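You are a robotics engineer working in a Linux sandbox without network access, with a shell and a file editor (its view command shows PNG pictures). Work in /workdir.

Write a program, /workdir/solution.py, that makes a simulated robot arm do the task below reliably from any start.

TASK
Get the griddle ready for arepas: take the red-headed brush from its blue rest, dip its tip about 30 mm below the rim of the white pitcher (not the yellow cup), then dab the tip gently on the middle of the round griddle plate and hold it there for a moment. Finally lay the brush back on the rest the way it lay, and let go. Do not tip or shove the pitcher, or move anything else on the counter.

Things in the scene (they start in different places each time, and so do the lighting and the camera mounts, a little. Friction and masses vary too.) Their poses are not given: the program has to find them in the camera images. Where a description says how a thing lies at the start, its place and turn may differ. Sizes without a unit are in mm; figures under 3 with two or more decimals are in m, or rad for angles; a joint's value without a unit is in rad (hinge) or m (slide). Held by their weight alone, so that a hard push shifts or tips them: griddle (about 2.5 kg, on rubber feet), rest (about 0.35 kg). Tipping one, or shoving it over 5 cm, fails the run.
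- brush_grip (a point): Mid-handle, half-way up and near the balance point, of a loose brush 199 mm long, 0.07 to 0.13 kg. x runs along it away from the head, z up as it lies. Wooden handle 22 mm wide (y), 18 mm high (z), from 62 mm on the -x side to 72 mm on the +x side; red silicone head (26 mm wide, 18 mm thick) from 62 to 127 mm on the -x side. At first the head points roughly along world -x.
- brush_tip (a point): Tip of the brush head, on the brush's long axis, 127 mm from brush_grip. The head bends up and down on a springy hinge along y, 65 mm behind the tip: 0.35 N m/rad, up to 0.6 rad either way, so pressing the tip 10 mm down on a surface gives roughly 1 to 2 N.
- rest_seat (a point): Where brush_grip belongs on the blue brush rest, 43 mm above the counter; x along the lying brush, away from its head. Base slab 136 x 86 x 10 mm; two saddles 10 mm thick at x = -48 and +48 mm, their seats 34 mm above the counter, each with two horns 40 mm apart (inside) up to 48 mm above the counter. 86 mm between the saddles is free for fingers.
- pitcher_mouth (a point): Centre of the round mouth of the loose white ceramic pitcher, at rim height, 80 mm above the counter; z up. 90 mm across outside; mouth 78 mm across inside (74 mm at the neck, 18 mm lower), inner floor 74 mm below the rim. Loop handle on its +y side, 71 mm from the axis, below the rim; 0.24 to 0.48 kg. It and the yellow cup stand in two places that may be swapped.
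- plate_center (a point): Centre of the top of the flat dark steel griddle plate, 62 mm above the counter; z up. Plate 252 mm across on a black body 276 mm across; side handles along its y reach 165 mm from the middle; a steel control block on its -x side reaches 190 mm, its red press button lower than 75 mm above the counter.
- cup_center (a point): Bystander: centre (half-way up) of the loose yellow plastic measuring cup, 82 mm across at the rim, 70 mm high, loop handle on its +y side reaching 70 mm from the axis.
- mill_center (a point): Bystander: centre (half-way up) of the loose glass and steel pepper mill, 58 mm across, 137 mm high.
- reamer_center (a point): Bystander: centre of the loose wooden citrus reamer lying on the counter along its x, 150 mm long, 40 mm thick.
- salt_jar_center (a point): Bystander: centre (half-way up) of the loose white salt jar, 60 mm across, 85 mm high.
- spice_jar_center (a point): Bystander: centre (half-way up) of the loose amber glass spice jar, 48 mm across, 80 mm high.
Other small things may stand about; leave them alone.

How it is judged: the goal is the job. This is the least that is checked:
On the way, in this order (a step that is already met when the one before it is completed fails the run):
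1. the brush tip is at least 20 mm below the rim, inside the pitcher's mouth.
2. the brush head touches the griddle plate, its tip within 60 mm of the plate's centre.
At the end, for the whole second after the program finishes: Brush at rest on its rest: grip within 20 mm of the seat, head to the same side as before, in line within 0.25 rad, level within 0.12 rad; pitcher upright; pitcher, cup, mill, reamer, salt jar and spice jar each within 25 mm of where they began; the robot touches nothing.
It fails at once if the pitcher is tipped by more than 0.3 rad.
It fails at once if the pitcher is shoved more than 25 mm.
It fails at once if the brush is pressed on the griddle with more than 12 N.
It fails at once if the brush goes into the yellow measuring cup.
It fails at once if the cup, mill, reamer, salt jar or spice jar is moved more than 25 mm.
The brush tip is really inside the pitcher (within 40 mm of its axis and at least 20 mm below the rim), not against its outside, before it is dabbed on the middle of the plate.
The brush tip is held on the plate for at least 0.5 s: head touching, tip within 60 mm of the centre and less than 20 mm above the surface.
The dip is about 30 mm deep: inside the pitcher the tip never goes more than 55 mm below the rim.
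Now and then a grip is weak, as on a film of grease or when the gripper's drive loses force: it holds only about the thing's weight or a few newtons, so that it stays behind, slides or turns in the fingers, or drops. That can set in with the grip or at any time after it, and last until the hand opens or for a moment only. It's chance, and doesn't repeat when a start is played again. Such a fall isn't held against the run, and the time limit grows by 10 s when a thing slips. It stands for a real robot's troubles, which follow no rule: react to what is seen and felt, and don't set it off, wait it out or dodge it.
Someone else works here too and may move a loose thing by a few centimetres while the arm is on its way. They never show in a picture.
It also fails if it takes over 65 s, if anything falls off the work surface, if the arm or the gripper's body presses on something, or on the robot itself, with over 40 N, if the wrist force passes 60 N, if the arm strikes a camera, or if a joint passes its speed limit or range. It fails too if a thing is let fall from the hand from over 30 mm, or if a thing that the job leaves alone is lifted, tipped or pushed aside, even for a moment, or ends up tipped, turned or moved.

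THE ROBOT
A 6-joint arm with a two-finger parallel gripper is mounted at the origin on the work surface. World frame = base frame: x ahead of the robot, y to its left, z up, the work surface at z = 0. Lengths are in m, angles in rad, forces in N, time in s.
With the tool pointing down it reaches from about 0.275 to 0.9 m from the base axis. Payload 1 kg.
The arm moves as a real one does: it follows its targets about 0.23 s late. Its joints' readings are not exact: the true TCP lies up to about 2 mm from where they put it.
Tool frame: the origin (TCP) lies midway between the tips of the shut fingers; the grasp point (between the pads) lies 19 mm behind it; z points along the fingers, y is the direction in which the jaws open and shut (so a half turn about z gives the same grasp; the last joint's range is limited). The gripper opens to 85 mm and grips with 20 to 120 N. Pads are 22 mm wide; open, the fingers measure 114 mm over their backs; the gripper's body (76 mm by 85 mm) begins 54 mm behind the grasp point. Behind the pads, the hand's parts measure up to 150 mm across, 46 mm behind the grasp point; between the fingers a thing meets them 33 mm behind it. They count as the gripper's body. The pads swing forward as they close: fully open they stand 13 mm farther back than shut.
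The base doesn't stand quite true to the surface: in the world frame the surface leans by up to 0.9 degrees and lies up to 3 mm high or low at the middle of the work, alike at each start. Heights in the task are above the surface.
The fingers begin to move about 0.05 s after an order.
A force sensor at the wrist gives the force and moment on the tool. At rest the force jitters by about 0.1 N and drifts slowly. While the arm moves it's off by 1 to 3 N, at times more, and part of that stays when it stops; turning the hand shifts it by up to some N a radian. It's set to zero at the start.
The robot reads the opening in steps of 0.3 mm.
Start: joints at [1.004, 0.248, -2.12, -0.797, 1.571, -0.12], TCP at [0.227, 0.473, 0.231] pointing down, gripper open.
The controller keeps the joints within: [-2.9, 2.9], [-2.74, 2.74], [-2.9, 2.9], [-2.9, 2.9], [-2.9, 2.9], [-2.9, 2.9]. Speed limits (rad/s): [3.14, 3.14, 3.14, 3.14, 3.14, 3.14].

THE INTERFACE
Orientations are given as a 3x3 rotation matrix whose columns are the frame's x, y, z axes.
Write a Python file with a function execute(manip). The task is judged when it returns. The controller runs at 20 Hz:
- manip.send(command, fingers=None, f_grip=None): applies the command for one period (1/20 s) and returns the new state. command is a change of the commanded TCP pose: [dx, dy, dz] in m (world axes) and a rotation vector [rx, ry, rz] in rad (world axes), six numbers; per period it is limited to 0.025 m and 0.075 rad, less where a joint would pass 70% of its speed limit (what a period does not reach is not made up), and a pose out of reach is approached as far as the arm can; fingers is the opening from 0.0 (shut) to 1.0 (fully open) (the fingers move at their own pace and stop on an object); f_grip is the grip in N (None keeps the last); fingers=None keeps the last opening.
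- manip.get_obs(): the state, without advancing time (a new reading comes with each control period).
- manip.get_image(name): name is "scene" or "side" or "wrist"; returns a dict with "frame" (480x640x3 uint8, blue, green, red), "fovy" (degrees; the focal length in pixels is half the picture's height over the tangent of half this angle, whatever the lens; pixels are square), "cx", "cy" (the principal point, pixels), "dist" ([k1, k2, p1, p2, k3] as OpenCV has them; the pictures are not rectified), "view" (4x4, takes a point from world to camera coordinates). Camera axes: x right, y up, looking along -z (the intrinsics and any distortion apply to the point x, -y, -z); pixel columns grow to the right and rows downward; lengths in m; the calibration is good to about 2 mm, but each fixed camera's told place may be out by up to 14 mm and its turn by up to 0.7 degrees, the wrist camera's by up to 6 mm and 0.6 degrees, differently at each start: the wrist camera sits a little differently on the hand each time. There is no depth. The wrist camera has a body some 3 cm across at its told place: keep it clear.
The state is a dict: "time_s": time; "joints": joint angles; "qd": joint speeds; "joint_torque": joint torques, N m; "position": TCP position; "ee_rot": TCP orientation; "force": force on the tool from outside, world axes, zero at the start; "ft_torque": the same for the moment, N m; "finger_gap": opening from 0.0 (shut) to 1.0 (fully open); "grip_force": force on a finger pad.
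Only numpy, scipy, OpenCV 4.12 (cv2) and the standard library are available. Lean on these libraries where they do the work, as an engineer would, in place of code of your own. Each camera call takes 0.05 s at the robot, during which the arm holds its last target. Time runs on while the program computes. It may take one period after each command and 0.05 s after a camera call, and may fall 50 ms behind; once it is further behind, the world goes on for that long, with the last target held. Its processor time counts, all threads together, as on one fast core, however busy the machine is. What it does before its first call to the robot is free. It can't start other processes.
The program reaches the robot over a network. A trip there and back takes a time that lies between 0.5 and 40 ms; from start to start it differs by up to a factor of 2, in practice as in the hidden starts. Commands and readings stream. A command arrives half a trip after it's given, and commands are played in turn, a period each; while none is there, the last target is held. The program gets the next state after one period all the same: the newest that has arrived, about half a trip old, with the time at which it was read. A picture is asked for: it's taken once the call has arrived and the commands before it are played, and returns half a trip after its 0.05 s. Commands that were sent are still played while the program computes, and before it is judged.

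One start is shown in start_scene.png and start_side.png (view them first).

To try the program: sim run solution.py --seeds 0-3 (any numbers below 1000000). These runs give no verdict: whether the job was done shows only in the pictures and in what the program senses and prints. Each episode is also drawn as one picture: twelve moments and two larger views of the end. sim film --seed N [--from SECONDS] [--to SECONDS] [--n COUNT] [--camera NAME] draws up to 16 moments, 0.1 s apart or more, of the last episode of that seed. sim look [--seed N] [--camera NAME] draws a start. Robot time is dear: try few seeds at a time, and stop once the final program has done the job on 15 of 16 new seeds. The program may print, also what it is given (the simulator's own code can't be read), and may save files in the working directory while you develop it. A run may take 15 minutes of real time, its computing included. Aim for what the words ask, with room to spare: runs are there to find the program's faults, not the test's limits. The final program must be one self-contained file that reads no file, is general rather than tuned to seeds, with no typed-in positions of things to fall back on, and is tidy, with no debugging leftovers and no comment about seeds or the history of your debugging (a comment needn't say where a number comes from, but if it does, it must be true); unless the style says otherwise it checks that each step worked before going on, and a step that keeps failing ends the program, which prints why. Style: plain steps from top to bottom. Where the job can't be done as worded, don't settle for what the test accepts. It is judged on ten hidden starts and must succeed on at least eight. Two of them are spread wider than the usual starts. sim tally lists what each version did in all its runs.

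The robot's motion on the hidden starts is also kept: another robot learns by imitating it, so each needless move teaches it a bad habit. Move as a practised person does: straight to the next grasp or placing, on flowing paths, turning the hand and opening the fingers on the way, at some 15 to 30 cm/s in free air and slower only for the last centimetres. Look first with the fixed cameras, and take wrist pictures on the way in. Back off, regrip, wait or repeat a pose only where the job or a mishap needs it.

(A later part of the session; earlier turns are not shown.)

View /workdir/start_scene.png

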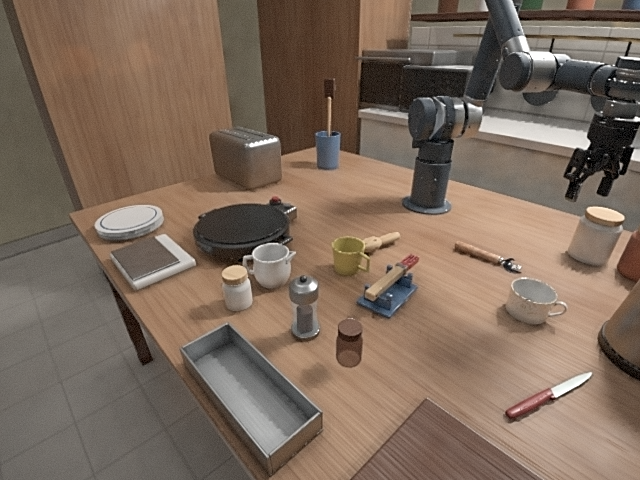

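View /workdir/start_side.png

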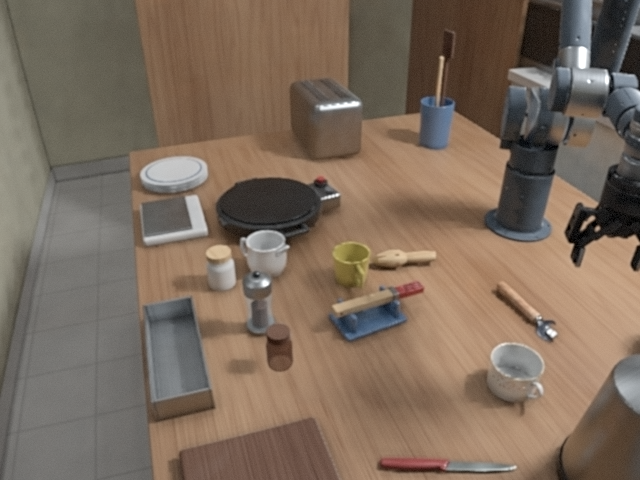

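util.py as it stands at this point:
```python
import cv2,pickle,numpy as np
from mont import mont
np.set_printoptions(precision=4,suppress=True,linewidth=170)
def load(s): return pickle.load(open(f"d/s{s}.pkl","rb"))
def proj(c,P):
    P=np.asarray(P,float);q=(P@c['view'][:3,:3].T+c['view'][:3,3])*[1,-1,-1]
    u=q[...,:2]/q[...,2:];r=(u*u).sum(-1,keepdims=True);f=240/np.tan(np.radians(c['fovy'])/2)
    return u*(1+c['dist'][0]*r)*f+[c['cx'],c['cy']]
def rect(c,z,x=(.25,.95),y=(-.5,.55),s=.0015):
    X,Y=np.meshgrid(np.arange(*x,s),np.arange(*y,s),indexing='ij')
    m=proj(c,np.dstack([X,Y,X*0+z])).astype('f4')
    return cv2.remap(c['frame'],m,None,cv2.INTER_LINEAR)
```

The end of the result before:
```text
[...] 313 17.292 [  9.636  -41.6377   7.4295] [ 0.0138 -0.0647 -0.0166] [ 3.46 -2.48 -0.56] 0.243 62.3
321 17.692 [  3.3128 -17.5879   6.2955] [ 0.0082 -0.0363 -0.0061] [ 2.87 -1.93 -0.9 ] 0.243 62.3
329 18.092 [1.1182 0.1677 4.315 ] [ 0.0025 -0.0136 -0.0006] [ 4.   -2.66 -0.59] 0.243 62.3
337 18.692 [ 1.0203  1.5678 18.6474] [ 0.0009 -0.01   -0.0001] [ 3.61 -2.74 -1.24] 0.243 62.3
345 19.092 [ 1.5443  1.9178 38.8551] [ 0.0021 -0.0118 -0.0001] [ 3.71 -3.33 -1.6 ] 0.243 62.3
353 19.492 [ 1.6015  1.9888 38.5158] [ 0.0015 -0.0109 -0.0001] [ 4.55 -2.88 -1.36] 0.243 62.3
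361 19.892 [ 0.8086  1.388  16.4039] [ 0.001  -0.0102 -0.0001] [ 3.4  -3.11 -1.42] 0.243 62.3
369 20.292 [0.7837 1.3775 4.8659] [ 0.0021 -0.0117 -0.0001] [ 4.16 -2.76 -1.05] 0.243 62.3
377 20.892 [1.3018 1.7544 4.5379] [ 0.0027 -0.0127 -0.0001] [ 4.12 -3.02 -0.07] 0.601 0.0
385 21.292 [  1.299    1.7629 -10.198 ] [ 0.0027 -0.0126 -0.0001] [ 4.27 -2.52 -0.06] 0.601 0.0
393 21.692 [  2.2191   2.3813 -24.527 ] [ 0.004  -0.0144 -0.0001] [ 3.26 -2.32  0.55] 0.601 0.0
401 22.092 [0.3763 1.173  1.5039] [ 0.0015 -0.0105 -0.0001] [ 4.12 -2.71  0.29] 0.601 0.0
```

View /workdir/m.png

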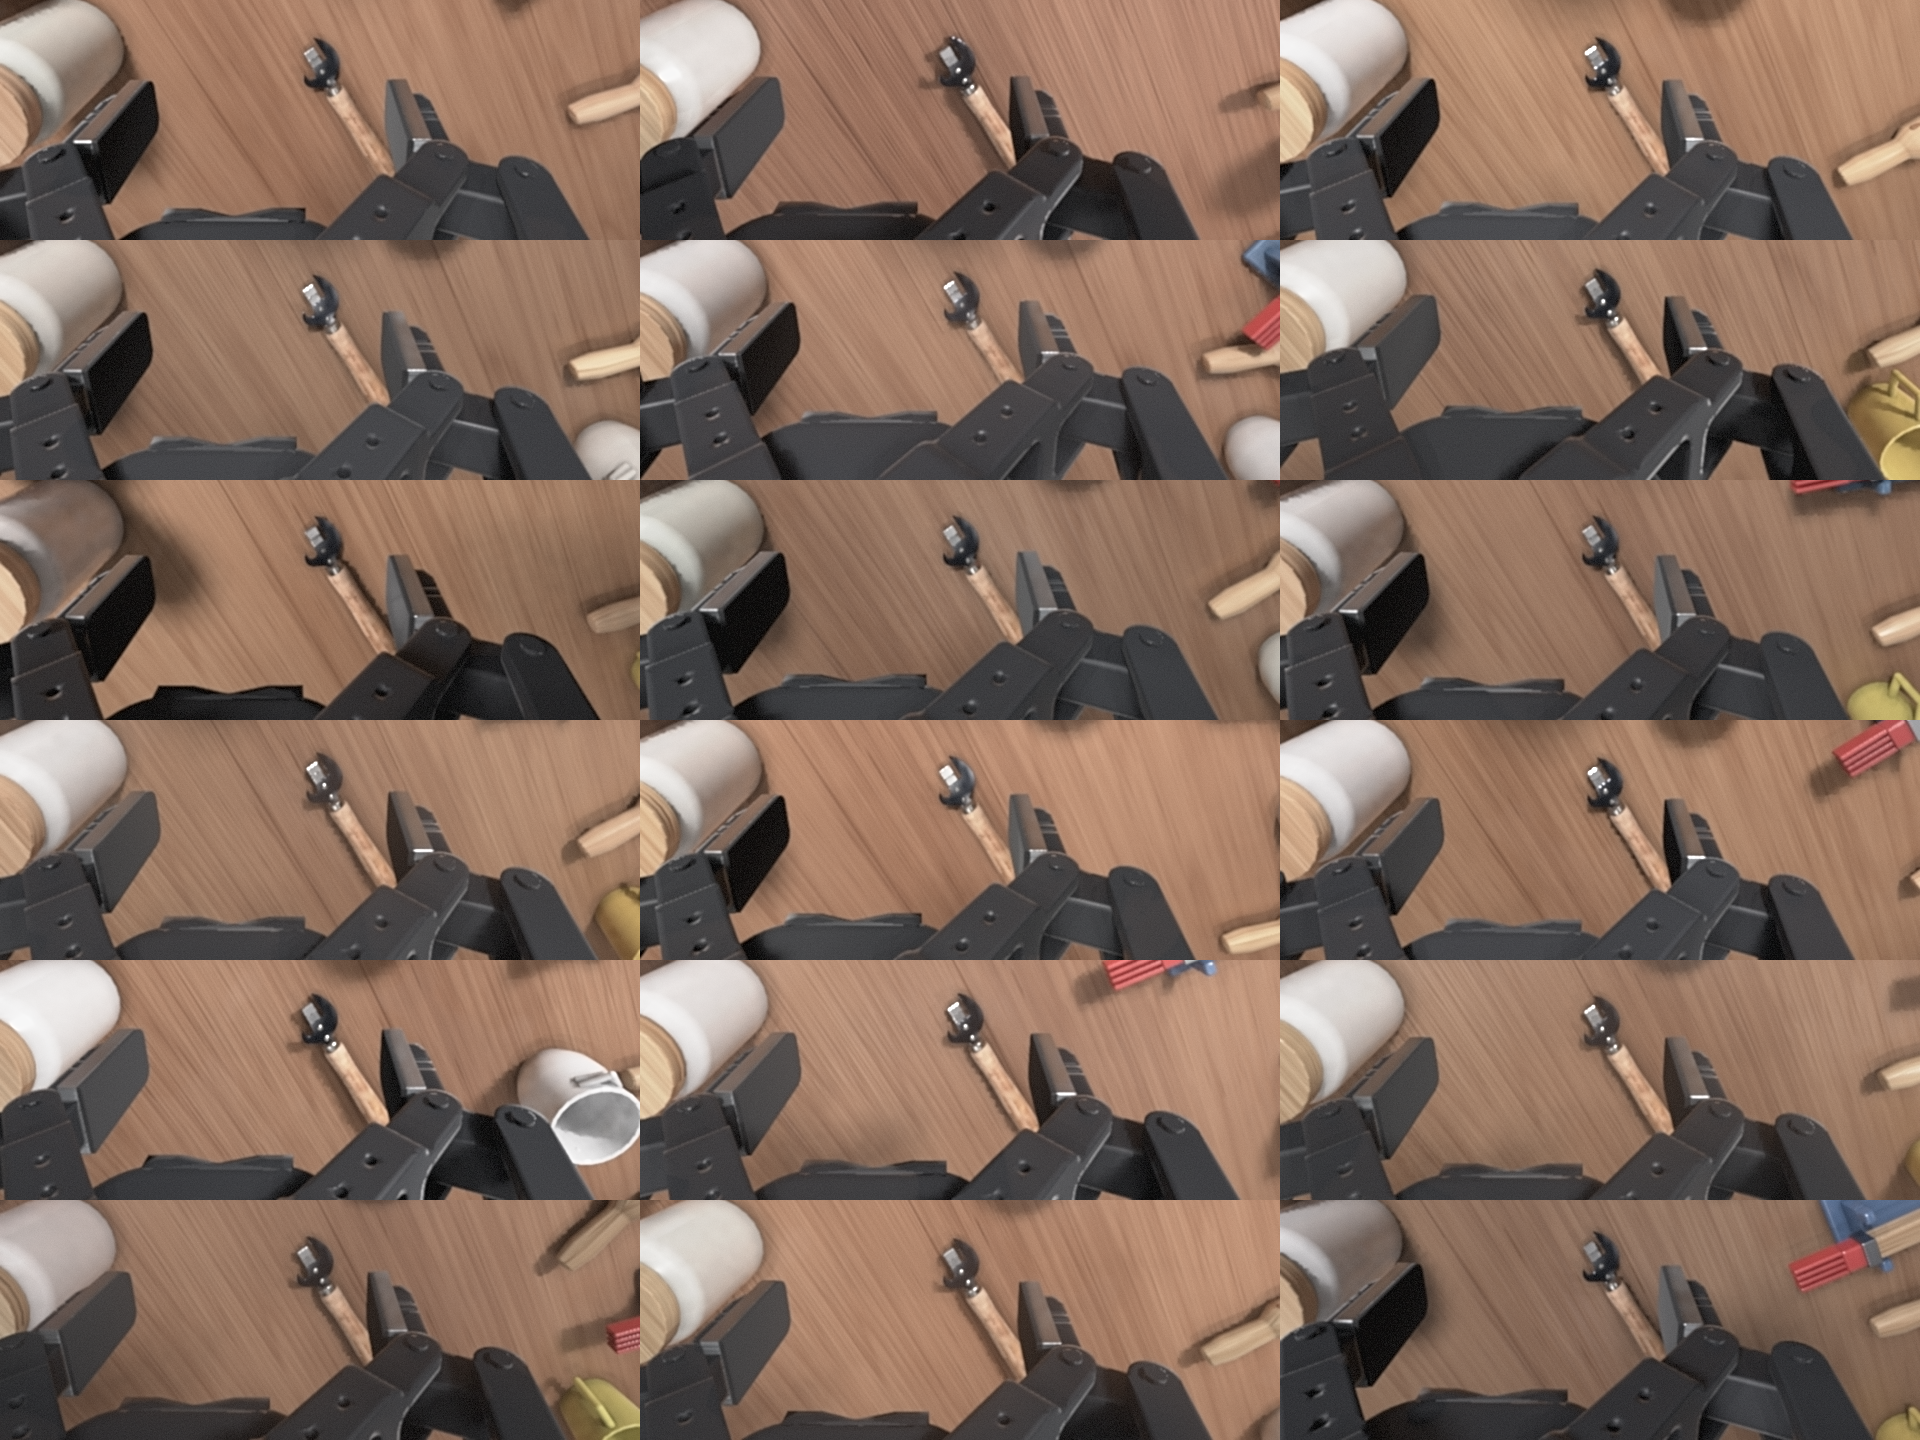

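```bash
cd /workdir; cat > t2.py <<'E'
from util import *
log,p=pickle.load(open('d/p1.pkl','rb'))
def feat(im):
    f=cv2.GaussianBlur(im,(0,0),.9).astype('f4')+4
    med=np.median(f[160:400:6,120:560:6].reshape(-1,3),0)
    b,g,r=cv2.split(np.log(f/med))
    print(med,np.log(med[2]/med[1]),np.log(med[1]/med[0]))
    u=r-g;w=g-b
    G=lambda x:cv2.cvtColor(np.clip(x*255,0,255).astype('u1'),cv2.COLOR_GRAY2BGR)
    return [im,G((w-.78*u)/.2+.25),G(-u/.5+.25)]
L=[]
for im in (p[0]['wrist'],p[6]['wrist'],p[7]['side'],p[6]['scene'],load(10)['side'],load(6)['scene']): L+=[x[60:460] for x in feat(im['frame'])]
mont(L,'m.png',3)
L=[]
for s,n,x,y in((3,'side',375,262),(3,'scene',365,235),(9,'side',307,295),(12,'side',418,280),(6,'scene',255,268),(16,'side',345,240)):
    L.append(cv2.resize(load(s)[n]['frame'][y-40:y+40,x-40:x+40],None,fx=6,fy=6,interpolation=cv2.INTER_CUBIC))
mont(L,'m2.png',3)
E
python3 t2.py
```

View /workdir/m.png

View /workdir/m2.png

```text
[105. 127. 167.] 0.27380672 0.19022672
[ 99. 119. 152.] 0.24475706 0.18400362
[ 98. 118. 155.] 0.27274045 0.18571717
[102. 122. 156.] 0.24583499 0.17904821
[107. 124. 159.] 0.24862263 0.14745268
[104. 126. 158.] 0.22631311 0.191891
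```

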